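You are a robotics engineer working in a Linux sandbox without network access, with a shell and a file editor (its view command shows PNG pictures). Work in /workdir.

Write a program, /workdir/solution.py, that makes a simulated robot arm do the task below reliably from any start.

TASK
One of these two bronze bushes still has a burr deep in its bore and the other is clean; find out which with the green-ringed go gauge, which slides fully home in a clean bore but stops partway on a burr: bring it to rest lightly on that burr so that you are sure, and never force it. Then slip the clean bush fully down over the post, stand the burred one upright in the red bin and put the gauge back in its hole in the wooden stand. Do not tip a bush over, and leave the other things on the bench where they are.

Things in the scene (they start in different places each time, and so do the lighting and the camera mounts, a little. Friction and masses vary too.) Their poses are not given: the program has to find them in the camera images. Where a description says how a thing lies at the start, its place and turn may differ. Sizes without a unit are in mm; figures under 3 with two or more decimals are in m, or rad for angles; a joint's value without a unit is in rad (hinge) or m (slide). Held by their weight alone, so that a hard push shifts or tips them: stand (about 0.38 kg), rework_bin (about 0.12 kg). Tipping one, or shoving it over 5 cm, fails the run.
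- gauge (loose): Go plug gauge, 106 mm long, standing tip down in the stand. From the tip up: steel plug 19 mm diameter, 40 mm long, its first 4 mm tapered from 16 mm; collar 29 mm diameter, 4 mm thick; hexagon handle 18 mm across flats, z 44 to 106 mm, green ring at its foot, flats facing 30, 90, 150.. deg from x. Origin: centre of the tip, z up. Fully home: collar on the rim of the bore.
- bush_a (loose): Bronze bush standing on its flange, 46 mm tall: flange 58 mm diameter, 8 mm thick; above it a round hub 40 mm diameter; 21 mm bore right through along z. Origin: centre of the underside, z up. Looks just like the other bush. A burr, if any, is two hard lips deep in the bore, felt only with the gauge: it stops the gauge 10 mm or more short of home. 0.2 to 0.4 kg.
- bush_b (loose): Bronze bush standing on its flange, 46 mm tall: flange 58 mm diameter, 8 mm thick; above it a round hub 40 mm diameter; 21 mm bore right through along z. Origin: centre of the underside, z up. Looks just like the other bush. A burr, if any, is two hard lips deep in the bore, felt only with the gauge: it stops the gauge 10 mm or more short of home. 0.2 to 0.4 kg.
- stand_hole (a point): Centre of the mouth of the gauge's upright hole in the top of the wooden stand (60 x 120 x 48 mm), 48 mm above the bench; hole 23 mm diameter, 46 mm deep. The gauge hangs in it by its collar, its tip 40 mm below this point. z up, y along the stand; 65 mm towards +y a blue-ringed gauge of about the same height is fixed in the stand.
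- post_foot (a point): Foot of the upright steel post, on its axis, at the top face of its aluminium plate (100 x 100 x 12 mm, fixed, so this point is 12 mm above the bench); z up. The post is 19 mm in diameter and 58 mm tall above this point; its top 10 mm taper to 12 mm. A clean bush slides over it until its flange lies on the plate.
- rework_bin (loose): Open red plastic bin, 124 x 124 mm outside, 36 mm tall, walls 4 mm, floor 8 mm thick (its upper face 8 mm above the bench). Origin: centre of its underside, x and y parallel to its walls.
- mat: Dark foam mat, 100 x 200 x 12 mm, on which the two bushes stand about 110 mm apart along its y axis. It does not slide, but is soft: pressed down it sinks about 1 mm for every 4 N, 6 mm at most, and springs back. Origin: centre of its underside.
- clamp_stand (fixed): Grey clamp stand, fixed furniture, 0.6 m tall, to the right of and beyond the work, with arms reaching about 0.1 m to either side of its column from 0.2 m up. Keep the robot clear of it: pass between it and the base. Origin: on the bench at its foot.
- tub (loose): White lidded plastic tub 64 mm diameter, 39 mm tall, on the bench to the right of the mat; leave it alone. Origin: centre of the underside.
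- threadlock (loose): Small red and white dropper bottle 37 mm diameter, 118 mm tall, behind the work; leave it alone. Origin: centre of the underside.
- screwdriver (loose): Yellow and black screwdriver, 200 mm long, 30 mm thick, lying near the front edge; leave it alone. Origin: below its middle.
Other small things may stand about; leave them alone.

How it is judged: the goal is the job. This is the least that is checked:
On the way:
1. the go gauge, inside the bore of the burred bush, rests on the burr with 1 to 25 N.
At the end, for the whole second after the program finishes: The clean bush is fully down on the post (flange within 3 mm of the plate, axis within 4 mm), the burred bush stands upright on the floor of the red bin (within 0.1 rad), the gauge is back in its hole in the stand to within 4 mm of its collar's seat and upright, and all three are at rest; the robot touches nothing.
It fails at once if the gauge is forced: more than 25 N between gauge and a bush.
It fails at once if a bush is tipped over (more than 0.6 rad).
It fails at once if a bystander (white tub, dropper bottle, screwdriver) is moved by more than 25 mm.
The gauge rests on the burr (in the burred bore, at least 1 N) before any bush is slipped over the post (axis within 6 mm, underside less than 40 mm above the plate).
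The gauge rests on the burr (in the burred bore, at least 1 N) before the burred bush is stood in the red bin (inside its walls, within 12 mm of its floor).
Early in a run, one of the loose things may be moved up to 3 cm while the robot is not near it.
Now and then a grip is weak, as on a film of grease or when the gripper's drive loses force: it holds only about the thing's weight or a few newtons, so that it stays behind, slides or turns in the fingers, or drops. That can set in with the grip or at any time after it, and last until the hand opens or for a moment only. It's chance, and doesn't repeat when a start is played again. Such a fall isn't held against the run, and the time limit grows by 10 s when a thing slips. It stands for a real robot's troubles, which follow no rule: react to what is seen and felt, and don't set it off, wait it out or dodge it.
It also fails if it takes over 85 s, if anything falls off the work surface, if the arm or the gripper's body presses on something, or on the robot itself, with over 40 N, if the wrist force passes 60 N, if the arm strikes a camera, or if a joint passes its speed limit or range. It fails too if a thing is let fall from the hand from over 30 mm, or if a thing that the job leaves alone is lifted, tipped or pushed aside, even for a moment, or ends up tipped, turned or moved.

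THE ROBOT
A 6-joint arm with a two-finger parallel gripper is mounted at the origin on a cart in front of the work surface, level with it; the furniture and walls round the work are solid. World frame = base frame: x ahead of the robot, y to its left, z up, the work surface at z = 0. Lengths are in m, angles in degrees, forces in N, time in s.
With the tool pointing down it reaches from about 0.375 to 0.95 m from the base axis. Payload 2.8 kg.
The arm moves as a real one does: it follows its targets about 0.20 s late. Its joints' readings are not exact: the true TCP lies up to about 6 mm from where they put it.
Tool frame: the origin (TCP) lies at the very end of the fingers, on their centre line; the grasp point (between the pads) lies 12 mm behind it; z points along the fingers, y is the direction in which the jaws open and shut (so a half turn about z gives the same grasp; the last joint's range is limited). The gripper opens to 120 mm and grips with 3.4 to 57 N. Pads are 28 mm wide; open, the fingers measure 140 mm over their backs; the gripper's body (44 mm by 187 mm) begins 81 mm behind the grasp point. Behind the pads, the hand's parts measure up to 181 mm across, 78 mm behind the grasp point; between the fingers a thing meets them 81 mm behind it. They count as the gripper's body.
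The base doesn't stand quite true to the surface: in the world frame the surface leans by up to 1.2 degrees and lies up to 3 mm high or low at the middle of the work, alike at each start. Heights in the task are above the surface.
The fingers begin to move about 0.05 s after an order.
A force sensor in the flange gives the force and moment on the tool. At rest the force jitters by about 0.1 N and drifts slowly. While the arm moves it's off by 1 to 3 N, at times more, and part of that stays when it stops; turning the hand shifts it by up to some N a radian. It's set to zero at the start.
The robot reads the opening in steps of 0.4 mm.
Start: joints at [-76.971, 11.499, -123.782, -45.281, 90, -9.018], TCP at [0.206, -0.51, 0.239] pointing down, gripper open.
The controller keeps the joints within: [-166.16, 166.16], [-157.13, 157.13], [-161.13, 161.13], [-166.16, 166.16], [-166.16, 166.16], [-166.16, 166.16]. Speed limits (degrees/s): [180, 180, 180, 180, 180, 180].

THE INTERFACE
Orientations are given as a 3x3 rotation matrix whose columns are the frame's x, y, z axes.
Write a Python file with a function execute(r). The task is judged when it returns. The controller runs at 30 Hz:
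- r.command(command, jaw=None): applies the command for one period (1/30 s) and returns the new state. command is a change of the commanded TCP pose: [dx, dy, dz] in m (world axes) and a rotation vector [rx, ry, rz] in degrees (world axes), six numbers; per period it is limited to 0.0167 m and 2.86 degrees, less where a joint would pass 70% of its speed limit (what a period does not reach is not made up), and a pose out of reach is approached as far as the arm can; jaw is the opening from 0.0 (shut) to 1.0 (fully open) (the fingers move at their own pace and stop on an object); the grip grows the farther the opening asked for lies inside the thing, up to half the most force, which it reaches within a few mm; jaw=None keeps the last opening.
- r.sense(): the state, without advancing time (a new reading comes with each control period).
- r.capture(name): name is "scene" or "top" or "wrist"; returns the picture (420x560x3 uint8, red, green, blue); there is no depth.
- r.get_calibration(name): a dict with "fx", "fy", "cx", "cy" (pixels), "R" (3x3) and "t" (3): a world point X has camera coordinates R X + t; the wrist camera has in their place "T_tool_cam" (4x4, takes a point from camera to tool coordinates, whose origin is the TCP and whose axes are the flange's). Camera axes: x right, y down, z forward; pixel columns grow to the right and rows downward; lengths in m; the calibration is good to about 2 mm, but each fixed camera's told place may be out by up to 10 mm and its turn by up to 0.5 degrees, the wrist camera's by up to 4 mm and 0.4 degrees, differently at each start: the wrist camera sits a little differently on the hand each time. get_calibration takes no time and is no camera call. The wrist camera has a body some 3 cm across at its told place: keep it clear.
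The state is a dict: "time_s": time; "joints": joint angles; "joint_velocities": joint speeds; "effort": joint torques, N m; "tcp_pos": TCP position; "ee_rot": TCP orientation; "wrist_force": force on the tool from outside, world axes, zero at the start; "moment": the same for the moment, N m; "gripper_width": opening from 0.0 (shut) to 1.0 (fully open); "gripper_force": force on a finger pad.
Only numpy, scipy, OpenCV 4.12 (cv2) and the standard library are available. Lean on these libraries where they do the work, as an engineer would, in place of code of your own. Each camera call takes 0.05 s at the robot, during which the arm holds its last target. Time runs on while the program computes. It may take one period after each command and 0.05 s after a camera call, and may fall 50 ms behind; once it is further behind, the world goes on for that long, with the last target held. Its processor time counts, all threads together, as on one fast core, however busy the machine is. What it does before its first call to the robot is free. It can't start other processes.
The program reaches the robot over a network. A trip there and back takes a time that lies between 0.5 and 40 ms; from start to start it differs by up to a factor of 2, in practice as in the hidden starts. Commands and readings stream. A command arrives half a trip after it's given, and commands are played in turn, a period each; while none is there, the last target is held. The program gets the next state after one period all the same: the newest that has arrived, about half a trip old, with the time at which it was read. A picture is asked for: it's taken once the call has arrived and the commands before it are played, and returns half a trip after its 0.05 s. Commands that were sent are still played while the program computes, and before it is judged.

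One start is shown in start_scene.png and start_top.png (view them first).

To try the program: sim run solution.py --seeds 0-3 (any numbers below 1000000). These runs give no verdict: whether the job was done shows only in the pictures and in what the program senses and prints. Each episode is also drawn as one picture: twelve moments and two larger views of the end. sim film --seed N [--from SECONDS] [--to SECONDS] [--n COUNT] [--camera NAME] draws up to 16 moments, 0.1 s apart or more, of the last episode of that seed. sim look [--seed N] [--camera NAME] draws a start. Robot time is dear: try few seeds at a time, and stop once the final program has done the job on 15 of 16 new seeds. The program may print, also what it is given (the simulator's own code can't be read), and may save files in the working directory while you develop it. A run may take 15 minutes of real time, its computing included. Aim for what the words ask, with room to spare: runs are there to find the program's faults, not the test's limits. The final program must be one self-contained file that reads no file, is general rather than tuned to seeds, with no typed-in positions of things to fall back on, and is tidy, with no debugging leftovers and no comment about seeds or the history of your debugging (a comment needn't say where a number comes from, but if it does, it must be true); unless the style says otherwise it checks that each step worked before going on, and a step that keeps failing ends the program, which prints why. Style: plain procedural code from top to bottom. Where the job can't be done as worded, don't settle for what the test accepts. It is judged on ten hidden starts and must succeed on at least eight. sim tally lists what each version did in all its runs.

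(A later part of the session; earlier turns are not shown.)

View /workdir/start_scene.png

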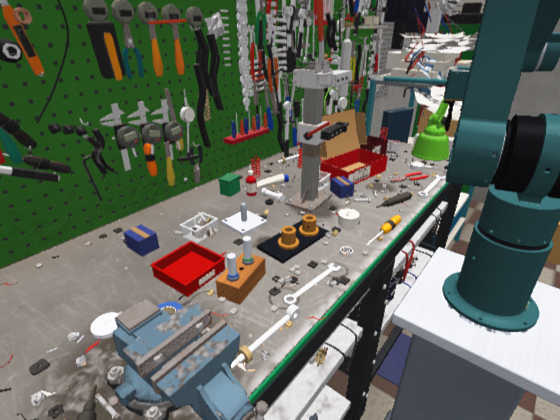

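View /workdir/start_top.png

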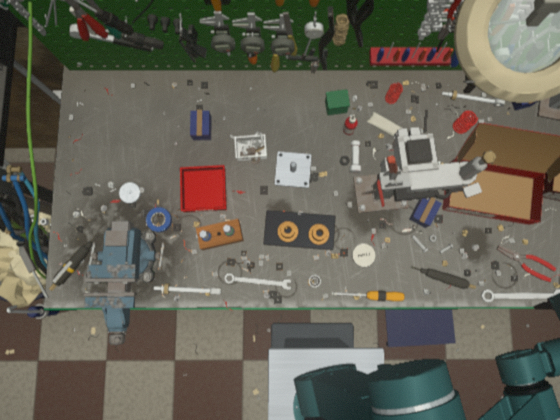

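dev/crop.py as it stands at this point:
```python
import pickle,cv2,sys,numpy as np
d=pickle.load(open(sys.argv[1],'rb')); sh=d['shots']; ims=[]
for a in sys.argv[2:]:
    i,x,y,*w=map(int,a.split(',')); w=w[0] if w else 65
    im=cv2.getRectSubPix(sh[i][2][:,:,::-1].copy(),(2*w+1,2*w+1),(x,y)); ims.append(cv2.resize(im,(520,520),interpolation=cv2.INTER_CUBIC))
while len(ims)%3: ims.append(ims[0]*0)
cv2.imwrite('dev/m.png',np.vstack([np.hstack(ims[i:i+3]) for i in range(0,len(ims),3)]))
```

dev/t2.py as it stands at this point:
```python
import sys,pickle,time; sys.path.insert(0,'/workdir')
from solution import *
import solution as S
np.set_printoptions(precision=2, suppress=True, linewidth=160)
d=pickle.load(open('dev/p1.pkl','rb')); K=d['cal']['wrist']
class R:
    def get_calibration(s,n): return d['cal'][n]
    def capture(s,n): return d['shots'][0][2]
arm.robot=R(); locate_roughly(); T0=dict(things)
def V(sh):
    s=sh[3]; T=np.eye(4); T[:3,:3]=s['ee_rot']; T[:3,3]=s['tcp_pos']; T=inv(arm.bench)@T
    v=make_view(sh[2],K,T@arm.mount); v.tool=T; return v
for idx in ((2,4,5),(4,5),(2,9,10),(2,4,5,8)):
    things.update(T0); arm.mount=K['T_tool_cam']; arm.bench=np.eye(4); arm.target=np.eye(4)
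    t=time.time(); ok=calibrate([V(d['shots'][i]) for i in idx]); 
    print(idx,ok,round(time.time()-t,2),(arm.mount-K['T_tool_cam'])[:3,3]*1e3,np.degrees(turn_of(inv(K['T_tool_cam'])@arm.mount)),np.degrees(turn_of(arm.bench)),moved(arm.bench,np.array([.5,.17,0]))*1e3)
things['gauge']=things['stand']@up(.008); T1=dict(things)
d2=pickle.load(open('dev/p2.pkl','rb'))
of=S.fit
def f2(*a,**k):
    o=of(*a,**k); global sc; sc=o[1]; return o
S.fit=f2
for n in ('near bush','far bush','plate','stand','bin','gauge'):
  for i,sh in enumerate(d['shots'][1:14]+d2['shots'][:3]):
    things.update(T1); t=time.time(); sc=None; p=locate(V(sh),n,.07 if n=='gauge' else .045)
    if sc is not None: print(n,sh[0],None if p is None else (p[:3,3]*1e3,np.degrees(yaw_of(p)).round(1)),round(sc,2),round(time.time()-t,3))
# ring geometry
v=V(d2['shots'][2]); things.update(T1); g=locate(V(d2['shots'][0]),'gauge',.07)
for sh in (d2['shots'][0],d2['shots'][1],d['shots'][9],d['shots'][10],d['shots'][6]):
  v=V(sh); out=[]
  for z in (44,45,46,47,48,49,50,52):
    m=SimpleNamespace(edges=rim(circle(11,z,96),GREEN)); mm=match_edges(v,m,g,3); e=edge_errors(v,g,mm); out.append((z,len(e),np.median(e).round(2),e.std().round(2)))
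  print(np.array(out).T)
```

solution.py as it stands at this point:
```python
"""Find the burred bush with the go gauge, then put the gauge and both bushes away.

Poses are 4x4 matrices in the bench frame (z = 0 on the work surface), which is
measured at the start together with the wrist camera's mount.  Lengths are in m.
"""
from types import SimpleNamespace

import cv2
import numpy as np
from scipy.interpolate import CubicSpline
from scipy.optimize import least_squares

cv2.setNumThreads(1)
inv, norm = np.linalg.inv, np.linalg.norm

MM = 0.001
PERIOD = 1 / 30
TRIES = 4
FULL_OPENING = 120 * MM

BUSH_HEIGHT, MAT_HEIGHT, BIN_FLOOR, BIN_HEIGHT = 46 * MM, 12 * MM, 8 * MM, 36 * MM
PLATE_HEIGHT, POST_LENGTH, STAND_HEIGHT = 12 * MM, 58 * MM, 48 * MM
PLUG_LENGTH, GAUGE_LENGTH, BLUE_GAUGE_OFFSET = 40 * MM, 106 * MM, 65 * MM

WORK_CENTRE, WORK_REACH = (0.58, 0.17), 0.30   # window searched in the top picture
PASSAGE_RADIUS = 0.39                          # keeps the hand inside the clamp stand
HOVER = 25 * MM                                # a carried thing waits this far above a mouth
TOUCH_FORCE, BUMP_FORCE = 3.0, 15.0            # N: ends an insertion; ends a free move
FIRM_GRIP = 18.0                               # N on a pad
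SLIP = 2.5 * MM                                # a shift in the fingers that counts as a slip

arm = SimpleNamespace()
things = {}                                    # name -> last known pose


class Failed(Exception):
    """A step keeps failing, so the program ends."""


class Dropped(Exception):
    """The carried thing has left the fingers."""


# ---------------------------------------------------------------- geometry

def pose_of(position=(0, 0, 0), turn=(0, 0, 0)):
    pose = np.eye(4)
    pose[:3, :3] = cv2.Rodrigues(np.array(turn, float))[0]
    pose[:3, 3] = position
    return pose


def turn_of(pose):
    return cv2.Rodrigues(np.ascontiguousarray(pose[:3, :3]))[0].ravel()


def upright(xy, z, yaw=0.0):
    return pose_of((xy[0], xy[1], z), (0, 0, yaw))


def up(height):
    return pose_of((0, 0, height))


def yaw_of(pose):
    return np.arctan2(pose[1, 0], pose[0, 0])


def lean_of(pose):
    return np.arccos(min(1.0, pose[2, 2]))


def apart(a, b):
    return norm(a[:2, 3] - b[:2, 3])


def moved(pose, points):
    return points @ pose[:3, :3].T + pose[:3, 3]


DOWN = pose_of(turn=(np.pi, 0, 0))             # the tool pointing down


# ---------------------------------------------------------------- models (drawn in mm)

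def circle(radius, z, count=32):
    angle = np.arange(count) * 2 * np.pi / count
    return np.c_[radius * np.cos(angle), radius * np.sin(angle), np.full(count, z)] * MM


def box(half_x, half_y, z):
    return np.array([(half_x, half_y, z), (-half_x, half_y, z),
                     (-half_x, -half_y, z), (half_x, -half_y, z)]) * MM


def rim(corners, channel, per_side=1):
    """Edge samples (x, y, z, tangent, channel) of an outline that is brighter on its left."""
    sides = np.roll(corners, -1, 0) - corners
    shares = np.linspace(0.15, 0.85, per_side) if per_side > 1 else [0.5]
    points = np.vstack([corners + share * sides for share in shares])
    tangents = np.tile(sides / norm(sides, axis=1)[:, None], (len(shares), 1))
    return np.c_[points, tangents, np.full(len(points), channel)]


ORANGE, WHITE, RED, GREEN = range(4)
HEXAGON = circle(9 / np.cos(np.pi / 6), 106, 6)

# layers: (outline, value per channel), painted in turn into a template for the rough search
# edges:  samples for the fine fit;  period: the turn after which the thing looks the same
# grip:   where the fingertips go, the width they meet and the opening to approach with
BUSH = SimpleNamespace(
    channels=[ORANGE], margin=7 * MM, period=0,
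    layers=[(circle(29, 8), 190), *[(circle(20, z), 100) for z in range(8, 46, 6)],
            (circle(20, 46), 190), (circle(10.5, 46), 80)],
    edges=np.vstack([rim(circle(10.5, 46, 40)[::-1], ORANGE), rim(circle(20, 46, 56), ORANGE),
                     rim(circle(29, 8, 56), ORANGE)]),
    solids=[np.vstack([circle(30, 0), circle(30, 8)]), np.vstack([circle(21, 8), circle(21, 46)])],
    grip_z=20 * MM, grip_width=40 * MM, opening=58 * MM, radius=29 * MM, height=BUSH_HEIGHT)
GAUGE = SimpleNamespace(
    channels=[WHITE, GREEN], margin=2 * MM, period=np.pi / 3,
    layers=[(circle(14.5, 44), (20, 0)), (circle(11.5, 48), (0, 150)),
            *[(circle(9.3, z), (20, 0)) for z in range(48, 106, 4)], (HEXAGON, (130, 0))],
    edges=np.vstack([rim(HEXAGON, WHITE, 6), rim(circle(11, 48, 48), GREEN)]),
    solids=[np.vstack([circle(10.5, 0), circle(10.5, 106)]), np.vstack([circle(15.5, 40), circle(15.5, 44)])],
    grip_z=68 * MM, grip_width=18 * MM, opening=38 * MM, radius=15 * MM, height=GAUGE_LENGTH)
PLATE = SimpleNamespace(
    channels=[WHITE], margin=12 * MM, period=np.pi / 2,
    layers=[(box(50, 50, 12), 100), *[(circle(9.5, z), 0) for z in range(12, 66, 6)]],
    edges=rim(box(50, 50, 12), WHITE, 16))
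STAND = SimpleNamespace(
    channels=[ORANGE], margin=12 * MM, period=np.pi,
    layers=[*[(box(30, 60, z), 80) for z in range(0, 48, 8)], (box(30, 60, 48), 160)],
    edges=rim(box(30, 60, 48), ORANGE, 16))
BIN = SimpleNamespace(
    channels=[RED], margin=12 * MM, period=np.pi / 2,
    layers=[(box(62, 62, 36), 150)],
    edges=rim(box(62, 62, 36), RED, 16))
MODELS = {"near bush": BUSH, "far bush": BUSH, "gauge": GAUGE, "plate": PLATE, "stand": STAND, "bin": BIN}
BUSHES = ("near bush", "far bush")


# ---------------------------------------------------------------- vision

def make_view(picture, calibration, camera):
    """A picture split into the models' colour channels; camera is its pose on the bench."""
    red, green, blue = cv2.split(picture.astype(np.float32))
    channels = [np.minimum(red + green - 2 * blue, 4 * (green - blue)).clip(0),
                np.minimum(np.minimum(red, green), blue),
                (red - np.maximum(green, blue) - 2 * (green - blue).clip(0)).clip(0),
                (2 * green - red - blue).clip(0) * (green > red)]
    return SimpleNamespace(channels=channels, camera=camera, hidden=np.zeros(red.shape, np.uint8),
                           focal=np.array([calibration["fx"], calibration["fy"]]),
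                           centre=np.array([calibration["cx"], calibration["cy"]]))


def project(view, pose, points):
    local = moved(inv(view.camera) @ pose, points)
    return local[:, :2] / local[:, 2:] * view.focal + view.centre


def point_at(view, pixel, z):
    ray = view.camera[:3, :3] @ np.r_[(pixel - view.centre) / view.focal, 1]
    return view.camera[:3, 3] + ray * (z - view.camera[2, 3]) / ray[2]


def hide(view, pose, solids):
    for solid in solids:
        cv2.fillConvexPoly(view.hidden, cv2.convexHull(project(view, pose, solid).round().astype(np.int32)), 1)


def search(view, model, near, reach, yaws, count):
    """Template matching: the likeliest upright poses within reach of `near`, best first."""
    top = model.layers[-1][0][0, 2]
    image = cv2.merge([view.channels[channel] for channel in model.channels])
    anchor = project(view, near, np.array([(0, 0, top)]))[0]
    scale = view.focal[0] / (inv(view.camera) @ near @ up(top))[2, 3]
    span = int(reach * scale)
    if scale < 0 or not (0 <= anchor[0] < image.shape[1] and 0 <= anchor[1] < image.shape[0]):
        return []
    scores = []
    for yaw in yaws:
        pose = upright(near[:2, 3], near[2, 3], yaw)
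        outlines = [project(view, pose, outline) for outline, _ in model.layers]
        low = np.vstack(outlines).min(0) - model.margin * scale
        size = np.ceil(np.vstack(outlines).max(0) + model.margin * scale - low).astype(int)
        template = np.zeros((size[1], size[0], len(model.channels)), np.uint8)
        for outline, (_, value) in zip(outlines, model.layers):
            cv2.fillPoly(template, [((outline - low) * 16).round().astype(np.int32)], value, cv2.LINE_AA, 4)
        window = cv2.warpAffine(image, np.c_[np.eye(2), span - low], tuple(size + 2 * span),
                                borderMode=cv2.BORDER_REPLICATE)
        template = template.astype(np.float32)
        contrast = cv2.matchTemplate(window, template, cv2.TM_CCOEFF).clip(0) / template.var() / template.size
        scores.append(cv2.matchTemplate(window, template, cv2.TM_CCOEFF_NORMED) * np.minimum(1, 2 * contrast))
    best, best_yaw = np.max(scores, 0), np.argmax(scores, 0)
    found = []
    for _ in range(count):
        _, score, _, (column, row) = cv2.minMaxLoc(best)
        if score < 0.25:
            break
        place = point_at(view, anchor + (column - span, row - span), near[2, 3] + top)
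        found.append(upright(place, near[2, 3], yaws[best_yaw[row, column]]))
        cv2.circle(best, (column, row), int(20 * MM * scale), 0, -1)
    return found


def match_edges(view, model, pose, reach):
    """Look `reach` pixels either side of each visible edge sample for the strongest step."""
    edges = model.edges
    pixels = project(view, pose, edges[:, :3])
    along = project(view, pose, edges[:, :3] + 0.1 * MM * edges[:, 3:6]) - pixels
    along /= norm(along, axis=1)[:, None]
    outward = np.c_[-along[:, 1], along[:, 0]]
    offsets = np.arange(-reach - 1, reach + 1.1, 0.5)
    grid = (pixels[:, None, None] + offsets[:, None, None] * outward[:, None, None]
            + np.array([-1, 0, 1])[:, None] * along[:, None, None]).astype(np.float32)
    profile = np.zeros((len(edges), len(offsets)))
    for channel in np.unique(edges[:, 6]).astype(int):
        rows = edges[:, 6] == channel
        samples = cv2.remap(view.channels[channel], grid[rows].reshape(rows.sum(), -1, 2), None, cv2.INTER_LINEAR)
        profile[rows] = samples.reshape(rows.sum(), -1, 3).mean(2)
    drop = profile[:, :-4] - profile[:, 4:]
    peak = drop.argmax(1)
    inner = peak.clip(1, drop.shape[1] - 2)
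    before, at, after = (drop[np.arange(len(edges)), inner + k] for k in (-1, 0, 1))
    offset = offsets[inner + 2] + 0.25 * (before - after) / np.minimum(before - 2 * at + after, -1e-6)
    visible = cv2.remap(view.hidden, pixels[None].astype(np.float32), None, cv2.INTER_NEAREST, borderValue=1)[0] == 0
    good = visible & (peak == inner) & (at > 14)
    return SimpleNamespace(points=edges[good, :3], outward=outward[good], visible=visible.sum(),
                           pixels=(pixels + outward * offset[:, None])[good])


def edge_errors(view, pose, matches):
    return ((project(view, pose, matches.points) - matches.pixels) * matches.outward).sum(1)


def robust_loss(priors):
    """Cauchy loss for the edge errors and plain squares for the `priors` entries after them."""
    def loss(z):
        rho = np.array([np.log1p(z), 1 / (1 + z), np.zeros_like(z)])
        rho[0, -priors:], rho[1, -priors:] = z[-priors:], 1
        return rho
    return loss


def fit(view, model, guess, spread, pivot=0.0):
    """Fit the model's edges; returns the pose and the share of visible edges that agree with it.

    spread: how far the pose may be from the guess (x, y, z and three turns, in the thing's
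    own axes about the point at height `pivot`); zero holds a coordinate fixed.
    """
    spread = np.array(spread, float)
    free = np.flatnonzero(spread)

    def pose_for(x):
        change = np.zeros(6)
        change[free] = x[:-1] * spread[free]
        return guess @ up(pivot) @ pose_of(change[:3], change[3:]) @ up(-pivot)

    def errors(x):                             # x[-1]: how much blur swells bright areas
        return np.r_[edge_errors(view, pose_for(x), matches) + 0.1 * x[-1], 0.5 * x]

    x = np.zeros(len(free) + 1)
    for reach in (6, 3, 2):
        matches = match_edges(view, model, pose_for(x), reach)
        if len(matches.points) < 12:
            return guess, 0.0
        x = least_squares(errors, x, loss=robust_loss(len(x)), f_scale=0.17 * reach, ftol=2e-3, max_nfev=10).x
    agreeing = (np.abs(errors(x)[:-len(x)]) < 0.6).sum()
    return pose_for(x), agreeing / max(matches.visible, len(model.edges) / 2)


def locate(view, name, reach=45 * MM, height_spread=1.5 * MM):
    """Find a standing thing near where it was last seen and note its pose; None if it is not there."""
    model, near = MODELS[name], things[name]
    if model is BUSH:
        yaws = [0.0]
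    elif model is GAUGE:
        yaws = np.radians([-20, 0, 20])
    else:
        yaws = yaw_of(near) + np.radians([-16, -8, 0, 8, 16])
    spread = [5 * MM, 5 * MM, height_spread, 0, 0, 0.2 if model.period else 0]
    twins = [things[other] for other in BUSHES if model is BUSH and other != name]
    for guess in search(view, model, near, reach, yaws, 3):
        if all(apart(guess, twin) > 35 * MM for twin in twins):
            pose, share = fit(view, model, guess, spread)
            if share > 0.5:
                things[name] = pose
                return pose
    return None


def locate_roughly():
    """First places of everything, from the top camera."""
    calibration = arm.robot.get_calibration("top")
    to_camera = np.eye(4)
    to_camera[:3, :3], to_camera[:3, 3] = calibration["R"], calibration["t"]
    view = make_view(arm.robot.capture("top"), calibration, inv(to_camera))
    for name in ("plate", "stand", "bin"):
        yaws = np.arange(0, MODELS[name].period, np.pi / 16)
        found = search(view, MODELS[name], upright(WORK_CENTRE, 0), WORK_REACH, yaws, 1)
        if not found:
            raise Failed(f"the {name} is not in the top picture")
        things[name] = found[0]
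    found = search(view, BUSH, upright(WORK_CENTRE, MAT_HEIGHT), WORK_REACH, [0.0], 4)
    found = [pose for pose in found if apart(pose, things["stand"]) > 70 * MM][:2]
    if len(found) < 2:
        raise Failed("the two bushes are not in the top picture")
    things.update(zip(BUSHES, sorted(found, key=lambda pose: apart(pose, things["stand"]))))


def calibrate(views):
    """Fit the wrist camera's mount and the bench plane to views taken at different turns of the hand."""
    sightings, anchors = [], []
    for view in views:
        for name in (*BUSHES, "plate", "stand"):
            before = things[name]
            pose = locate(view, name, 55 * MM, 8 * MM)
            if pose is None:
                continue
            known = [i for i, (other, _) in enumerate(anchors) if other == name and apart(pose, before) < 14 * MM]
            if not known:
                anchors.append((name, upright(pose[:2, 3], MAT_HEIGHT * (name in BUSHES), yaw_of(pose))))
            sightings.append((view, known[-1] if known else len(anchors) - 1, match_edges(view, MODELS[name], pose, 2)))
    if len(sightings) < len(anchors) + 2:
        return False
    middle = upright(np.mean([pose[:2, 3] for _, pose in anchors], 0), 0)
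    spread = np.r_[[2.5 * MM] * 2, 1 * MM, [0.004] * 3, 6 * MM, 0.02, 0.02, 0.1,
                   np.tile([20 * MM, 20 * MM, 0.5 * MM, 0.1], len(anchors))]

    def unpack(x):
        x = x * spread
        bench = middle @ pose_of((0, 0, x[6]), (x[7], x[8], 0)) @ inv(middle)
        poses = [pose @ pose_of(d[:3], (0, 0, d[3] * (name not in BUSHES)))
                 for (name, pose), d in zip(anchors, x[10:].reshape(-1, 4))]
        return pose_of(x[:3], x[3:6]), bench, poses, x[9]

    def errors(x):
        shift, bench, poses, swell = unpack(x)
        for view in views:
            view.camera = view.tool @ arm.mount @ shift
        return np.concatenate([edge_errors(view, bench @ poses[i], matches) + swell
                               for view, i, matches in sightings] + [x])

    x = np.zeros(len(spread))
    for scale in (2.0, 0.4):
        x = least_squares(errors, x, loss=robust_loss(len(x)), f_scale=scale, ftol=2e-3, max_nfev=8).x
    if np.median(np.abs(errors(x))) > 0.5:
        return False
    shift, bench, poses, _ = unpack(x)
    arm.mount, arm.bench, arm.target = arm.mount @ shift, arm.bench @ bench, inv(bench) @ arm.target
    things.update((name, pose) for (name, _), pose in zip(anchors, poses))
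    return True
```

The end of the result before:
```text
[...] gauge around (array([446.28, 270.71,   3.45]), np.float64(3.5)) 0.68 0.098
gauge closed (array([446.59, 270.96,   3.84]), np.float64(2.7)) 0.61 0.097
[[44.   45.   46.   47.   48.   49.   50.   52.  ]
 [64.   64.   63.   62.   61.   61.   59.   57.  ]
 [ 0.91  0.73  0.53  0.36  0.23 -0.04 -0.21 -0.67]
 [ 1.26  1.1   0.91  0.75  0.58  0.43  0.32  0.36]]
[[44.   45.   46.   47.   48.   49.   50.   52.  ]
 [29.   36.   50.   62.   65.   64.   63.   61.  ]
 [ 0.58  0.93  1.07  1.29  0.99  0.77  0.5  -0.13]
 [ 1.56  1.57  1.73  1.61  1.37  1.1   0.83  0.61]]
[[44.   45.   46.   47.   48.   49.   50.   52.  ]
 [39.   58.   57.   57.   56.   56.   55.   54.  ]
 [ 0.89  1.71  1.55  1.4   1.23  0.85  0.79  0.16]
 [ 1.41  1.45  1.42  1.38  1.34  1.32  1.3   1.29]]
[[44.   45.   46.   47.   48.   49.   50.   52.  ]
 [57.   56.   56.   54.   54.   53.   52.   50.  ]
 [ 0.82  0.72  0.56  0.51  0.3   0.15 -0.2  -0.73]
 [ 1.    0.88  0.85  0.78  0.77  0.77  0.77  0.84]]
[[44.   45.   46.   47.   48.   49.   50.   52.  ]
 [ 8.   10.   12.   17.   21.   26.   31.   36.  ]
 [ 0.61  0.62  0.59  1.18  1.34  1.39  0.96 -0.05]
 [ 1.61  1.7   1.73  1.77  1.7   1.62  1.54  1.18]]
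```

```bash
cd /workdir; sed -n '1,/^things\[.gauge.\]/p' dev/t2.py > dev/base.py; cat dev/base.py > dev/t3.py; cat >> dev/t3.py <<'E'
d2=pickle.load(open('dev/p2.pkl','rb'))
views=[V(s) for s in (d2['shots'][0],d2['shots'][1],d['shots'][10],d['shots'][8],d['shots'][2],d['shots'][5],d['shots'][3])]
x=np.r_[448.8,271.5,3,106,9,50.5,11,np.zeros(2*len(views))]
def models(x): return [SimpleNamespace(edges=rim(circle(x[4]/np.cos(np.pi/6),x[3],6),WHITE,6)),SimpleNamespace(edges=rim(circle(x[6],x[5],48),GREEN))]
def P(x,i): return upright((x[:2]+x[7+2*i:9+2*i])*MM,.008,np.radians(x[2]))
for it in range(5):
    ob=[]
    for i,v in enumerate(views):
        for k,m in enumerate(models(x)):
            ob.append((i,k,match_edges(v,m,P(x,i),4 if it<2 else 2),x.copy()))
    def res(y):
        out=[]
        for i,k,mm,x0 in ob:
            pts=mm.points.copy(); pts[:,:2]*=y[4+2*k]/x0[4+2*k]; pts[:,2]=y[3+2*k]*MM
            out.append(((project(views[i],P(y,i),pts)-mm.pixels)*mm.outward).sum(1))
        return np.r_[np.concatenate(out),y[7:]*2]
    x=least_squares(res,x,loss='cauchy',f_scale=.3).x
    print(x,np.median(abs(res(x))))
E
python3 dev/t3.py; python3 dev/crop.py dev/p2.pkl 1,275,252,22 1,275,310,25 0,277,235,35 10,275,180,45 3,275,225,45 11,275,225,45
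```

View /workdir/dev/m.png

```text
(2, 4, 5) True 0.41 [2.7  2.95 0.53] [-0.04  0.05 -0.02] [-0.89 -0.61 -0.  ] [500.   170.01  -4.04]
(4, 5) False 0.17 [0. 0. 0.] [0. 0. 0.] [0. 0. 0.] [500. 170.   0.]
(2, 9, 10) True 0.39 [3.45 2.02 0.72] [-0.06  0.29  0.37] [-1.21 -0.32  0.  ] [500.   170.01  -3.61]
(2, 4, 5, 8) True 0.51 [2.14 3.2  0.41] [0.   0.   0.33] [-0.94 -0.6   0.  ] [500.   170.01  -3.28]
[449.39 270.52   3.49 105.48   8.64  50.96  11.05  -0.1   -0.14  -0.39   0.03   0.07   0.08  -0.04  -0.17   0.2    0.13   0.11  -0.06  -0.43   0.52] 0.15044646317061733
[449.38 270.53   3.71 105.35   8.65  50.76  11.05  -0.13  -0.14  -0.45   0.03   0.07   0.08  -0.05  -0.2    0.16   0.19   0.13  -0.05  -0.51   0.65] 0.13884688729880257
[449.38 270.53   3.68 105.37   8.65  50.79  11.05  -0.12  -0.14  -0.43   0.02   0.06   0.08  -0.04  -0.21   0.17   0.17   0.12  -0.05  -0.49   0.63] 0.13416690401313952
[449.39 270.53   3.68 105.39   8.65  50.8   11.05  -0.12  -0.14  -0.43   0.02   0.06   0.08  -0.04  -0.2    0.17   0.16   0.12  -0.05  -0.49   0.62] 0.13812029859391717
[449.38 270.53   3.69 105.37   8.65  50.78  11.05  -0.12  -0.14  -0.44   0.02   0.06   0.08  -0.04  -0.21   0.17   0.17   0.11  -0.05  -0.49   0.63] 0.13677295542387968
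```

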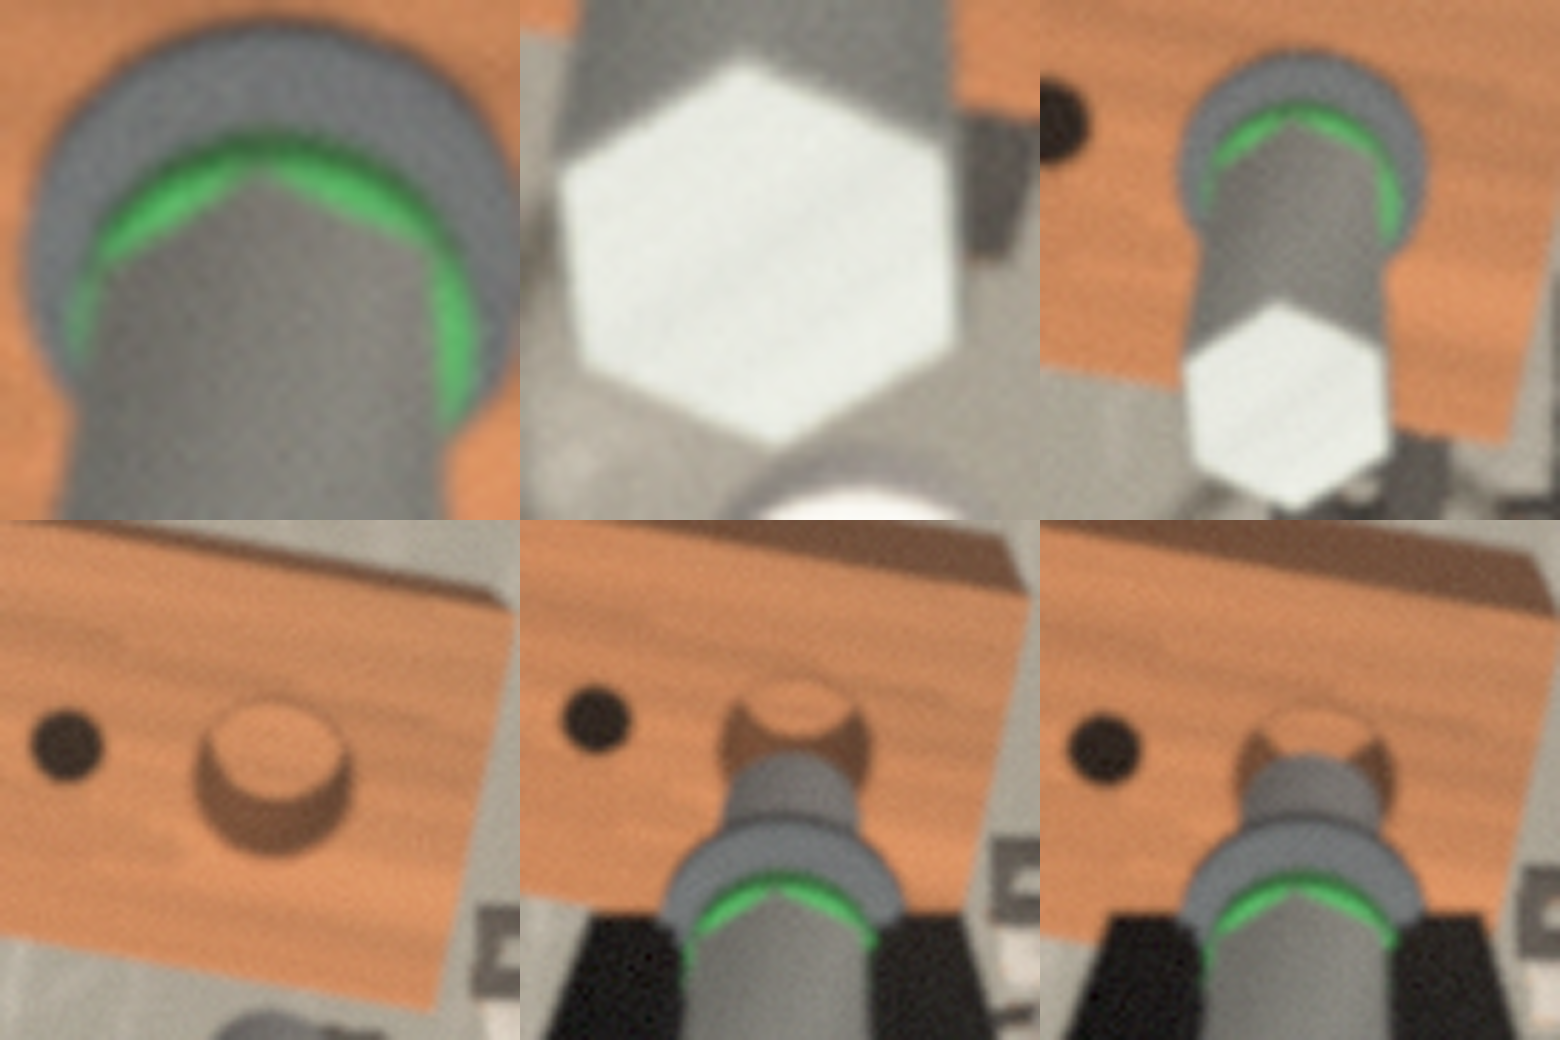

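```bash
cd /workdir; python3 - <<'E'
s=open('/workdir/solution.py').read()
def rep(a,b):
    global s
    assert a in s,a
    s=s.replace(a,b)
rep('''def rim(corners, channel, per_side=1):
    """Edge samples (x, y, z, tangent, channel) of an outline that is brighter on its left."""''','''def rim(corners, channel, per_side=1, facing=-2.0):
    """Edge samples (x, y, z, tangent, channel, facing) of an outline that is brighter on its left.

    facing: a sample counts as hidden by the thing itself unless the cosine between its
    outward direction and the camera's bearing is above this.
    """''')
rep("np.full(len(points), channel)]","np.tile([channel, facing], (len(points), 1))]")
rep("HEXAGON = circle(9 / np.cos(np.pi / 6), 106, 6)","HEXAGON = circle(10, 105.5, 6)                 # the handle's top face as it shows in pictures")
rep("rim(circle(29, 8, 56), ORANGE)","rim(circle(29, 8, 56), ORANGE, facing=-0.4)")
rep("(circle(11.5, 48), (0, 150))","(circle(11.5, 51), (0, 150))")
rep("range(48, 106, 4)","range(51, 106, 4)")
rep("rim(circle(11, 48, 48), GREEN)","rim(circle(11, 51, 64), GREEN, facing=0.1)")
rep('''    good = visible &''','''    bearing = (inv(pose) @ view.camera)[:2, 3]
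    visible &= (edges[:, 4] * bearing[0] - edges[:, 3] * bearing[1]) / norm(bearing) > edges[:, 7]
    good = visible &''')
rep("len(model.edges) / 2)","len(model.edges) / 3)")
rep('''    anchor = project(view, near''','''    image[view.hidden > 0] = np.mean(image, (0, 1))
    anchor = project(view, near''')
a=s.index("def locate(view"); b=s.index("def locate_roughly")
s=s[:a]+'''def locate(view, name, reach=45 * MM, height_spread=1.0 * MM):
    """Find a standing thing near where it was last seen and note its pose; None if it is not there."""
    model, near = MODELS[name], things[name]
    lean = 0.03 if model is GAUGE and height_spread > 2 * MM else 0
    spread = [5 * MM, 5 * MM, height_spread, lean, lean, 0.2 if model.period else 0]
    pose, share = fit(view, model, upright(near[:2, 3], near[2, 3], yaw_of(near)), spread)
    if share < 0.75:
        turns = [0] if model is BUSH else [-20, 0, 20] if model is GAUGE else [-16, -8, 0, 8, 16]
        twins = [things[other] for other in BUSHES if model is BUSH and other != name]
        fits = [fit(view, model, guess, spread)
                for guess in search(view, model, near, reach, yaw_of(near) + np.radians(turns), 2)
                if all(apart(guess, twin) > 35 * MM for twin in twins)]
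        pose, share = max(fits, key=lambda result: result[1], default=(None, 0.0))
    if share < 0.6:
        return None
    things[name] = pose
    return pose


'''+s[b:]
rep('''class Dropped(Exception):
    """The carried thing has left the fingers."""''','''class Setback(Exception):
    """A step did not work and may be tried again."""''')
s+='''

# ---------------------------------------------------------------- motion

def reading():
    pose = np.eye(4)
    pose[:3, :3], pose[:3, 3] = arm.state["ee_rot"], arm.state["tcp_pos"]
    return pose


def tool():
    return inv(arm.bench) @ reading()


def opening():
    return arm.state["gripper_width"] * FULL_OPENING


def force(periods):
    return np.mean(arm.forces[-periods:], 0)


def step(target=None):
    """One control period towards the target pose; notices when the carried thing is lost."""
    if target is not None:
        arm.target = target
    wanted = arm.bench @ pose_of((*arm.trim, 0)) @ arm.target
    change = np.r_[wanted[:3, 3] - arm.sent[:3, 3], np.degrees(turn_of(wanted @ inv(arm.sent)))]
    arm.state = arm.robot.command(change, arm.jaw / FULL_OPENING)
    arm.sent = wanted
    arm.forces.append(arm.state["wrist_force"])
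    arm.targets.append(arm.target)
    if arm.held and opening() < MODELS[arm.held].grip_width - 6 * MM:
        name, arm.held = arm.held, None
        arm.lost[name] = tool() @ arm.grip
        raise Setback(f"the {name} left the fingers")


def wait(seconds):
    for _ in range(round(seconds / PERIOD)):
        step()


def settle():
    """Wait until the arm stands still."""
    wait(0.2)
    for _ in range(45):
        before = reading()
        step()
        if norm((reading() - before)[:3, 3]) < 0.2 * MM and norm(turn_of(reading() @ inv(before))) < 0.001:
            break


def halt():
    """Take back the part of the move that the arm has not made yet."""
    step(up(tool()[2, 3] - arm.target[2, 3]) @ arm.target)


def move(goal, speed=0.35):
    """Straight move with a smooth start and stop."""
    start, calm = arm.target, force(5)
    way, turn = goal[:3, 3] - start[:3, 3], turn_of(goal @ inv(start))
    seconds = max(1.5 * norm(way) / speed, np.sqrt(6 * norm(way) / 1.5), 1.5 * norm(turn) / np.radians(80))
    for u in np.linspace(0, 1, int(seconds / PERIOD) + 2)[1:]:
        share = u * u * (3 - 2 * u)
        step(pose_of(start[:3, 3] + share * way, share * turn) @ pose_of(-start[:3, 3]) @ start)
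        if norm(force(2) - calm) > BUMP_FORCE:
            step(arm.targets[-8])
            raise Setback("the hand bumped into something")


def steer():
    """Trim away the sideways error that joint friction gives the working end; returns its size."""
    end = arm.grip[:, 3] if arm.held else np.array([0, 0, 0, 1.0])
    error = ((arm.targets[-LAG] - tool()) @ end)[:2]
    arm.trim = (arm.trim + STEER_GAIN * PERIOD * error.clip(-1.5 * MM, 1.5 * MM)).clip(-3 * MM, 3 * MM)
    return norm(error)


def slide(z, speed, stop_force=np.inf):
    """Steered vertical move of the tool to height z; True if the upward force ended it early."""
    while abs(z - arm.target[2, 3]) > 1e-6:
        steer()
        step(up(np.clip(z - arm.target[2, 3], -speed * PERIOD, speed * PERIOD)) @ arm.target)
        if force(2)[2] > stop_force:
            halt()
            return True
    return False


def swing_in(goal):
    """From the start pose to the work, through the gap between the clamp stand and the base."""
    start = arm.target
    passage = [(PASSAGE_RADIUS * np.cos(bearing), PASSAGE_RADIUS * np.sin(bearing), start[2, 3])
               for bearing in np.radians([-36, -17, 2])]
    points = np.array([start[:3, 3], *passage, goal[:3, 3]])
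    lengths = np.r_[0, np.cumsum(norm(np.diff(points, axis=0), axis=1))]
    path = CubicSpline(lengths / lengths[-1], points, bc_type="natural")
    turn = turn_of(goal @ inv(start))
    for u in np.linspace(0, 1, int(1.5 * lengths[-1] / 0.45 / PERIOD))[1:]:
        share = u * u * (3 - 2 * u)
        step(pose_of(path(share), share * turn) @ pose_of(-start[:3, 3]) @ start)
    settle()
    wait(0.2)
    arm.sent, arm.target = reading(), tool()


def obstacles():
    """What stands on the bench, as upright cylinders (centre, radius, top)."""
    found = [(things["plate"], 10 * MM, PLATE_HEIGHT + POST_LENGTH), (things["bin"], 88 * MM, BIN_HEIGHT)]
    found += [(things["stand"] @ pose_of((0, y * MM, 0)), 36 * MM, STAND_HEIGHT) for y in (-40, 0, 40)]
    blue = things["stand"] @ arm.hole @ pose_of((0, BLUE_GAUGE_OFFSET, 0))
    found.append((blue, GAUGE.radius, blue[2, 3] + GAUGE_LENGTH))
    found += [(things[name], MODELS[name].radius, things[name][2, 3] + MODELS[name].height)
              for name in (*BUSHES, "gauge") if name != arm.held]
    return [(pose[:2, 3], radius, top) for pose, radius, top in found]


def distance_to_line(point, a, b):
    share = np.clip((point - a) @ (b - a) / max((b - a) @ (b - a), 1e-9), 0, 1)
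    return norm(a + share * (b - a) - point)


def travel(goal):
    """Go to a tool pose, high enough for the hand and its load to clear what is on the way."""
    hang = goal[2, 3] - (goal @ arm.grip)[2, 3] if arm.held else 0.0
    reach = 32 * MM if arm.held == "gauge" else 50 * MM
    tops = [top for centre, radius, top in obstacles()
            if distance_to_line(centre, arm.target[:2, 3], goal[:2, 3]) < radius + reach]
    safe = max(tops, default=MAT_HEIGHT) + hang + 18 * MM
    if arm.target[2, 3] < safe - 1 * MM:
        move(up(safe - arm.target[2, 3]) @ arm.target, 0.15)
        check_grip()
    move(up(max(0.0, safe - goal[2, 3])) @ goal)
    if goal[2, 3] < safe and not arm.held:
        return
    if goal[2, 3] < safe:
        settle()
        move(goal, 0.15)


def free_yaw(xy, tip_z, width, yaws):
    """The least turn of the hand that leaves its fingers and its body room at this place."""
    def room(yaw):
        across = np.array([-np.sin(yaw), np.cos(yaw)])
        gaps = [8 * MM]
        for centre, radius, top in obstacles():
            if norm(centre - xy) > radius and top > tip_z - 4 * MM:
                half, thickness = (75 * MM, 28 * MM) if top > tip_z + 75 * MM else (width / 2, 16 * MM)
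                gaps.append(distance_to_line(centre, xy - half * across, xy + half * across) - radius - thickness)
        return min(gaps)
    return max(sorted(yaws, key=abs), key=room)


# ---------------------------------------------------------------- looking from the hand

def snap():
    """A wrist picture, with the tool pose at the moment it was taken."""
    before = tool()
    picture = arm.robot.capture("wrist")
    step()
    pose = before @ pose_of((inv(before) @ tool())[:3, 3] / 2, turn_of(inv(before) @ tool()) / 2)
    view = make_view(picture, arm.lens, pose @ arm.mount)
    view.tool = pose
    return view


def check_grip(view=None):
    """See how the carried thing lies in the fingers now."""
    if not arm.held:
        return
    model, view = MODELS[arm.held], view or snap()
    spread = [0.7 * MM, 0.5 * MM, 4 * MM, 0.005, 0.04, 0.03 if model.period else 0]
    last = view.tool @ arm.grip
    pose, share = fit(view, model, last, spread, model.grip_z)
    if share < 0.7:
        centre = model.grip_z + 12 * MM
        guesses = [last @ up(centre) @ pose_of((0, 0, shift * MM), (0, np.radians(tilt), 0)) @ up(-centre)
                   for shift in range(-36, 33, 4) for tilt in range(-24, 25, 6)]
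        guesses.sort(key=lambda guess: -len(match_edges(view, model, guess, 3).points))
        spread[0] = 2 * MM
        pose, share = max([(pose, share)] + [fit(view, model, guess, spread, centre) for guess in guesses[:6]],
                          key=lambda result: result[1])
    if share > 0.55 and difference(last, pose) > 1.0 * MM:
        arm.grip = inv(view.tool) @ pose


def difference(a, b):
    """How far the ends of a thing's axis lie apart between two poses."""
    ends = np.array([(0, 0, 0), (0, 0, 60 * MM)])
    return norm(moved(a, ends) - moved(b, ends), axis=1).max()


def grip_is_weak():
    return difference(arm.grip, arm.first_grip) > SLIP or arm.state["gripper_force"] < FIRM_GRIP


def look():
    """Stand still and take a wrist picture, marking what the hand and its load hide."""
    settle()
    view = snap()
    check_grip(view)
    fingers = [np.vstack([box(12, 7, 1), box(18, 9, -95)]) + (0, side * (opening() / 2 + 5 * MM), 0)
               for side in (-1, 1)]
    hide(view, view.tool, [*fingers, np.vstack([box(22, 95, -92), box(22, 95, -125)])])
    if arm.held:
        hide(view, view.tool @ arm.grip, MODELS[arm.held].solids)
    return view


def inspect(name, viewpoint):
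    """Measure a thing from the viewpoint or, failing that, from higher up and further back."""
    travel(viewpoint)
    if locate(look(), name) is None:
        travel(up(40 * MM) @ viewpoint @ pose_of((-45 * MM * bool(arm.held), 0, 0)))
        if locate(look(), name, 80 * MM) is None:
            raise Setback(f"the {name} is not where it was")
    return things[name]


def find_lost(name):
    """Find a thing that left the fingers: where it last stood, or below where it was lost."""
    model, last, lost = MODELS[name], things[name], arm.lost[name]
    travel(upright(lost[:2, 3], 0.16, yaw_of(arm.target)) @ DOWN)
    view = look()
    for near in [last, *[upright(lost[:2, 3], z * MM) for z in ((8, 20, 32, 44) if model is GAUGE else (6,))]]:
        things[name] = near
        if locate(view, name, 100 * MM, 6 * MM) is not None:
            del arm.lost[name]
            return
    things[name] = last
    raise Setback(f"the {name} is not standing anywhere near")


# ---------------------------------------------------------------- handling

def hand_over(pose, height, yaw):
    return upright((pose @ up(height))[:2, 3], pose[2, 3] + height, yaw) @ DOWN


def grip_yaw(name, pose):
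    """Turn of the hand for a thing at this pose: the gauge is taken by a pair of flats."""
    model = MODELS[name]
    if model is GAUGE:
        yaws = (yaw_of(pose) + np.pi / 6) % model.period - np.pi / 6 + np.radians([-60, 0, 60])
    else:
        yaws = np.radians([0, 20, -20, 40, -40, 60, -60, 90])
    return free_yaw(pose[:2, 3], pose[2, 3] + model.grip_z, model.opening, yaws)


def set_jaw(width):
    arm.jaw = width
    wait(0.15)
    for _ in range(30):
        before = opening()
        step()
        if abs(opening() - before) < 0.3 * MM:
            break


def close_on(name):
    """Shut the fingers on a standing thing and measure how it lies in them."""
    model = MODELS[name]
    set_jaw(0.0)
    if abs(opening() - model.grip_width) > 3.5 * MM:
        raise Setback(f"the fingers did not close on the {name}")
    view = snap()
    guess = upright(things[name][:2, 3], things[name][2, 3], yaw_of(view.tool))
    pose, share = fit(view, model, guess, [1.5 * MM, 2 * MM, 0.7 * MM, 0.01, 0.01, 0.1 if model.period else 0])
    if share < 0.55:
        raise Setback(f"the {name} does not show between the fingers")
    arm.held = name
    arm.grip = arm.first_grip = inv(view.tool) @ pose


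def let_go(width):
    name, arm.held = arm.held, None
    things[name] = tool() @ arm.grip
    set_jaw(width)
    return name


def regrip():
    """Take a fresh hold of the carried thing while it stands on something."""
    model = MODELS[arm.held]
    print(f"{arm.state['time_s']:.1f} s: weak grip on the {arm.held}, gripping again")
    name = let_go(model.grip_width + 8 * MM)
    move(hand_over(things[name], model.grip_z, yaw_of(arm.target)), 0.05)
    settle()
    close_on(name)


def press(seat, calm):
    """Lower the carried thing until it rests; returns its height above the seat and the force."""
    for _ in range(TRIES):
        seated = (seat @ inv(arm.grip))[2, 3]
        touched = (slide(min(seated + 5 * MM, arm.target[2, 3]), 0.020, calm + TOUCH_FORCE)
                   or slide(seated - 4 * MM, 0.012, calm + TOUCH_FORCE))
        wait(0.45)
        check_grip()
        resting = force(8)[2] - calm
        if resting > REST_FORCE or not touched or grip_is_weak():
            break
    return (tool() @ arm.grip)[2, 3] - seat[2, 3], resting


def pick(name):
    """Grip a standing thing and prove the grip with a short lift."""
    model = MODELS[name]
    arm.jaw = model.opening
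    pose = inspect(name, hand_over(things[name], model.height + 30 * MM, grip_yaw(name, things[name])))
    goal = hand_over(pose, model.grip_z, grip_yaw(name, pose))
    above = up(model.height - model.grip_z + 15 * MM) @ goal
    if apart(arm.target, goal) > 4 * MM or norm(turn_of(goal @ inv(arm.target))) > 0.1:
        travel(up(arm.target[2, 3] - goal[2, 3]) @ goal)
    move(above, 0.15)
    if slide(goal[2, 3], 0.06, force(5)[2] + 2 * TOUCH_FORCE):
        raise Setback(f"the fingers met something on the way down to the {name}")
    settle()
    close_on(name)
    for _ in range(TRIES):
        seat = tool() @ arm.grip
        if not grip_is_weak():
            slide(arm.target[2, 3] + 12 * MM, 0.04)
            wait(0.25)
            check_grip()
            if not grip_is_weak():
                return
            press(seat, force(4)[2])
        regrip()
    raise Setback(f"the {name} keeps slipping")


def insert(site, offset, depth):
    """Bring the carried thing over a seat on `site` and lower it `depth` from the mouth to the seat."""
    yaw = yaw_of(tool() @ arm.grip) if arm.held == "gauge" else grip_yaw(arm.held, things[site] @ offset)

    def seat():
        place = things[site] @ offset
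        return upright(place[:2, 3], place[2, 3], yaw)

    def over(height):
        return seat() @ up(depth + height) @ inv(arm.grip)

    for _ in range(TRIES):
        inspect(site, over(HOVER))
        if difference(arm.target, over(HOVER)) < (12 * MM if site == "bin" else 4 * MM):
            break
    move(over(HOVER), 0.05)
    if slide(over(6 * MM)[2, 3], 0.04, force(5)[2] + 2 * TOUCH_FORCE):
        raise Setback(f"the {arm.held} met something above the {site}")
    for _ in range(45):
        if steer() < 0.5 * MM or site == "bin":
            break
        step()
    calm = force(10)[2]
    height, resting = press(seat(), calm)
    if grip_is_weak() and height < depth - 8 * MM:
        regrip()
        height, resting = press(seat(), calm)
    return height, resting


def withdraw():
    """Lift straight up until the hand, or the thing in it, is clear of what is under it."""
    end = arm.target @ arm.grip if arm.held else arm.target
    tops = [top for centre, radius, top in obstacles() if norm(centre - end[:2, 3]) < radius + 15 * MM]
    rise = max(tops, default=0.0) - end[2, 3]
    if rise > 0:
        slide(arm.target[2, 3] + rise, 0.045 if arm.held else 0.09)
    move(up(HOVER) @ arm.target, 0.15)
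    check_grip()


# ---------------------------------------------------------------- the job

def survey():
    """Find everything, and calibrate the wrist camera against the arm on the way to the gauge."""
    locate_roughly()
    middle = np.mean([things[name][:2, 3] for name in (*BUSHES, "plate")], 0)
    swing_in(upright(middle, 0.20, np.radians(-45)) @ DOWN)
    for height in (0.17, 0.21):
        views = [look()]
        move(upright(middle, height, np.radians(45)) @ DOWN)
        views.append(look())
        move(upright(things["stand"][:2, 3], height) @ DOWN)
        views.append(look())
        if calibrate(views):
            view = views[-1]
            view.camera = inv(arm.bench) @ view.tool @ arm.mount
            things["gauge"] = things["stand"] @ up(STAND_HEIGHT - PLUG_LENGTH)
            if locate(view, "stand") is not None and locate(view, "gauge", 60 * MM) is not None:
                break
        move(upright(middle, 0.24, np.radians(-45)) @ DOWN)
    else:
        raise Failed("the wrist camera cannot make out the work")
    if (inv(things["stand"]) @ things["gauge"])[1, 3] > 0:
        things["stand"] = things["stand"] @ pose_of(turn=(0, 0, np.pi))
    arm.hole = upright((inv(things["stand"]) @ things["gauge"])[:2, 3], STAND_HEIGHT - PLUG_LENGTH)


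def probe(name):
    """Try the gauge in a bush: True if it rests on a burr, False if it goes home."""
    if not arm.held:
        if "gauge" in arm.lost:
            find_lost("gauge")
        pick("gauge")
        withdraw()
    height, resting = insert(name, up(BUSH_HEIGHT - PLUG_LENGTH), PLUG_LENGTH)
    short = height + resting * MAT_GIVE
    print(f"{arm.state['time_s']:.1f} s: in the {name} the gauge stops {short / MM:.1f} mm short of home"
          f" with {resting:.1f} N")
    if resting < REST_FORCE or 5 * MM < short < 7 * MM or short > PLUG_LENGTH - 7 * MM:
        raise Setback("the gauge came to rest neither on a burr nor at home")
    wait(0.3 if short > 5 * MM else 0.0)
    things["gauge"] = tool() @ arm.grip
    return short > 5 * MM


def put_away(name, site, offset, depth):
    """Set a thing on its seat, let go, and see that it stands there."""
    model = MODELS[name]

    def in_place():
        seat = things[site] @ offset
        return (apart(things[name], seat) < (25 * MM if site == "bin" else 3.5 * MM)
                and abs(things[name][2, 3] - seat[2, 3]) < 3 * MM)

    if arm.held:
        withdraw()
    else:
        if name in arm.lost:
            find_lost(name)
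        if in_place():
            return
        pick(name)
        if model is GAUGE:
            withdraw()
    height, _ = insert(site, offset, depth)
    if height > (4 * MM if site == "bin" else 2.5 * MM):
        raise Setback(f"the {name} stopped {height / MM:.0f} mm above its seat")
    let_go(model.opening)
    withdraw()
    if locate(look(), name, height_spread=3 * MM) is None:
        arm.lost[name] = things[name]
        raise Setback(f"the {name} does not show where it was put")
    if not in_place():
        raise Setback(f"the {name} is not on its seat")
    print(f"{arm.state['time_s']:.1f} s: the {name} is in place")


def keep_trying(action, *arguments):
    """Run a step; after a setback get clear of the work and run it again."""
    for attempt in range(TRIES):
        try:
            if attempt:
                if not arm.held:
                    set_jaw(max(arm.jaw, opening() + 10 * MM, GAUGE.opening))
                withdraw()
            return action(*arguments)
        except Setback as setback:
            print(f"{arm.state['time_s']:.1f} s: {setback}")
            reason = setback
    raise Failed(f"{TRIES} tries came to nothing, the last because {reason}")


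def execute(r):
    arm.robot, arm.state, arm.lens = r, r.sense(), r.get_calibration("wrist")
    arm.mount, arm.bench, arm.trim = np.array(arm.lens["T_tool_cam"]), np.eye(4), np.zeros(2)
    arm.sent = arm.target = reading()
    arm.targets, arm.forces = [arm.target] * 10, [arm.state["wrist_force"]]
    arm.jaw, arm.held, arm.lost = GAUGE.opening, None, {}
    try:
        survey()
        for burred in BUSHES:
            if keep_trying(probe, burred):
                break
        else:
            raise Failed("the gauge went home in both bushes")
        clean = BUSHES[1 - BUSHES.index(burred)]
        keep_trying(put_away, "gauge", "stand", arm.hole, PLUG_LENGTH)
        keep_trying(put_away, clean, "plate", up(PLATE_HEIGHT), POST_LENGTH)
        keep_trying(put_away, burred, "bin", up(BIN_FLOOR), BIN_HEIGHT - BIN_FLOOR)
        print("Done.")
    except (Failed, Setback) as reason:
        print(f"Stopped: {reason}")
'''
rep("SLIP = 2.5","REST_FORCE = 2.0                               # N that show a thing to be resting\nMAT_GIVE = 0.25 * MM                           # per N\nLAG, STEER_GAIN = 7, 2.5                       # periods by which the arm follows; 1/s\nSLIP = 2.5")
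rep('''        pick("gauge")
        withdraw()
    height''','''        pick("gauge")
    withdraw()
    height''')
rep('''    if arm.held:
        withdraw()
    else:
        if name in arm.lost:''','''    if not arm.held:
        if name in arm.lost:''')
rep('''        if model is GAUGE:
            withdraw()
''','''    withdraw()
''')
rep('''    if rise > 0:
        slide(arm.target[2, 3] + rise, 0.045 if arm.held else 0.09)
    move(up(HOVER) @ arm.target, 0.15)
    check_grip()
''','''    if rise > 0:
        slide(arm.target[2, 3] + rise, 0.045 if arm.held else 0.09)
    if rise > -HOVER + 2 * MM:
        move(up(HOVER + min(rise, 0.0)) @ arm.target, 0.15)
        check_grip()
''')
rep('''    if goal[2, 3] < safe and not arm.held:
        return
    if goal[2, 3] < safe:
''','''    if arm.held and goal[2, 3] < safe:
''')
open('/workdir/solution.py','w').write(s)
E
cat > dev/rec.py <<'E'

import pickle as _pk, os as _os, time as _tm
_execute=execute
def _wrap(name, show=None):
    f=globals()[name]
    def g(*a,**k):
        t=arm.state['time_s']; o=f(*a,**k)
        _ev.append(f"{t:6.2f}-{arm.state['time_s']:6.2f} {name} "+' '.join(x for x in a if isinstance(x,str))+' '+(show(o,a) if show else ''))
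        return o
    globals()[name]=g
_ev=[]; _sh=[0]
np.set_printoptions(precision=2,suppress=True,linewidth=200)
def _ps(p): return 'None' if p is None else f"{p[:3,3]*1e3} lean {np.degrees(p[:2,2])} yaw {np.degrees(yaw_of(p)):.1f}"
_fit=fit
def fit(*a,**k):
    o=_fit(*a,**k); _sh.append(round(float(o[1]),2)); return o
def _shs():
    o=str(_sh); _sh.clear(); return o
_wrap('locate',lambda o,a:_ps(o)+_shs()); _wrap('check_grip',lambda o,a:(_ps(arm.grip)+_shs()) if arm.held else '')
_wrap('close_on',lambda o,a:_ps(arm.grip)+_shs())
_wrap('calibrate',lambda o,a:f"{o} {(arm.mount-arm.lens['T_tool_cam'])[:3,3]*1e3} {np.degrees(turn_of(inv(arm.lens['T_tool_cam'])@arm.mount))} bench {np.degrees(turn_of(arm.bench))} {moved(arm.bench,np.array([.5,.17,0]))[2]*1e3:.1f}")
_wrap('press',lambda o,a:f"h {o[0]*1e3:.1f} F {o[1]:.1f} trim {arm.trim*1e3}")
for _n in ('travel','withdraw','swing_in','pick'): _wrap(_n)
class _R:
    def __init__(s,r): s.r=r; s.log=[]; s.shots=[]
    def sense(s): return s.r.sense()
    def get_calibration(s,n): return s.r.get_calibration(n)
    def capture(s,n):
        im=s.r.capture(n); s.shots.append((f"{arm.state['time_s']:.1f}",n,im,arm.state,dict(mount=arm.mount,bench=arm.bench,things=dict(things),held=arm.held,grip=getattr(arm,'grip',None)))); return im
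    def command(s,c,j=None):
        c,j=_fault(c,j); st=s.r.command(c,j); T=arm.bench@arm.target; s.log.append((T[:3,3],T[:3,:3],st)); return st
def _fault(c,j): return c,j
def execute(r):
    R=_R(r)
    try: _execute(R)
    finally:
        key=f"{r.get_calibration('top')['fx']:.3f}"; print('rec',key)
        _pk.dump(dict(log=R.log,shots=R.shots,cal={n:r.get_calibration(n) for n in('top','scene','wrist')}),open(f'/workdir/dev/r{key}.pkl','wb'))
        open(f'/workdir/dev/r{key}.txt','w').write('\n'.join(_ev)+'\n')
E
cat > dev/t4.py <<'E'
exec(open('dev/base.py').read())
import solution as S
d2=pickle.load(open('dev/p2.pkl','rb'))
of=S.fit
def f2(*a,**k):
    o=of(*a,**k); print('    ',(inv(a[0].tool)@o[0])[:3,3]*1e3,np.degrees((inv(a[0].tool)@o[0])[:2,2]),round(o[1],2)); return o
print(locate(V(d2['shots'][0]),'gauge',.06)[:3,3]*1e3)
S.fit=f2
for name,i0,rest in (('gauge',2,range(3,12)),('far bush',13,(14,15,16))):
    model=MODELS[name]; v=V(d2['shots'][i0]); guess=upright(things[name][:2,3],things[name][2,3],yaw_of(v.tool))
    p,_=f2(v,model,guess,[1.5*MM,2*MM,.7*MM,.01,.01,.1 if model.period else 0]); arm.held=name; g0=arm.grip=inv(v.tool)@p
    for i in rest: print(i,end=''); check_grip(V(d2['shots'][i]))
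    print('wrong prior'); arm.grip=g0@up(.07)@pose_of((0,0,.015),(0,.15,0))@up(-.07); t=time.time(); check_grip(V(d2['shots'][i0+2])); print(time.time()-t, difference(arm.grip,g0))
E
python3 dev/t4.py
```

```text
(2, 4, 5) True 0.51 [2.8  2.97 0.56] [-0.06  0.04 -0.03] [-0.89 -0.72 -0.  ] [500.   170.01  -3.97]
(4, 5) False 0.22 [0. 0. 0.] [0. 0. 0.] [0. 0. 0.] [500. 170.   0.]
(2, 9, 10) True 0.32 [3.51 2.04 0.73] [-0.07  0.28  0.36] [-1.18 -0.34  0.  ] [500.   170.01  -3.65]
(2, 4, 5, 8) True 0.6 [2.22 3.25 0.43] [-0.01 -0.01  0.33] [-0.92 -0.66  0.  ] [500.   170.01  -3.29]
[449.56 270.48   8.22]
     [-0.05  0.79 66.93] [-0.52 -0.61] 0.94
3     [-0.02  0.71 66.95] [-0.54 -0.58] 0.91
4     [-0.08  0.72 66.87] [-0.48 -0.58] 0.91
5     [-0.09  0.7  66.79] [-0.45 -0.56] 0.92
6     [-0.45  0.71 65.91] [ 0.12 -0.55] 0.92
7     [ 0.03  0.6  66.49] [-0.4  -0.49] 0.94
8     [ 0.14  0.67 65.23] [-0.13 -0.49] 0.77
9     [ 0.49  0.72 66.16] [-0.65 -0.55] 0.77
10     [ 0.05  0.69 66.92] [-0.58 -0.57] 0.91
11     [ 0.03  0.71 66.71] [-0.52 -0.55] 0.86
wrong prior
     [-0.52  0.75 67.22] [-0.37 -0.6 ] 0.88
0.024286746978759766 0.0005461898358363426
     [ 0.3   0.29 14.79] [-1.04 -0.7 ] 0.84
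14     [-0.14  0.24 15.24] [-0.79 -0.66] 0.87
15     [-0.11  0.28 15.16] [-0.77 -0.7 ] 0.87
16     [-0.4   0.31 15.81] [-0.89 -0.78] 0.78
wrong prior
     [-10.44   0.1   -0.8 ] [ 7.53 -0.69] 0.0
     [-0.25  0.26 15.25] [-0.65 -0.69] 0.87
     [-0.22  0.26 15.26] [-0.69 -0.69] 0.87
     [-0.35  0.26 15.28] [-0.54 -0.69] 0.86
     [-0.5   0.25 15.37] [-0.43 -0.68] 0.85
     [-0.25  0.27 15.26] [-0.65 -0.69] 0.87
     [-25.64   0.22  16.26] [25.53 -0.68] 0.2
0.18633747100830078 0.0007099072518402574
```

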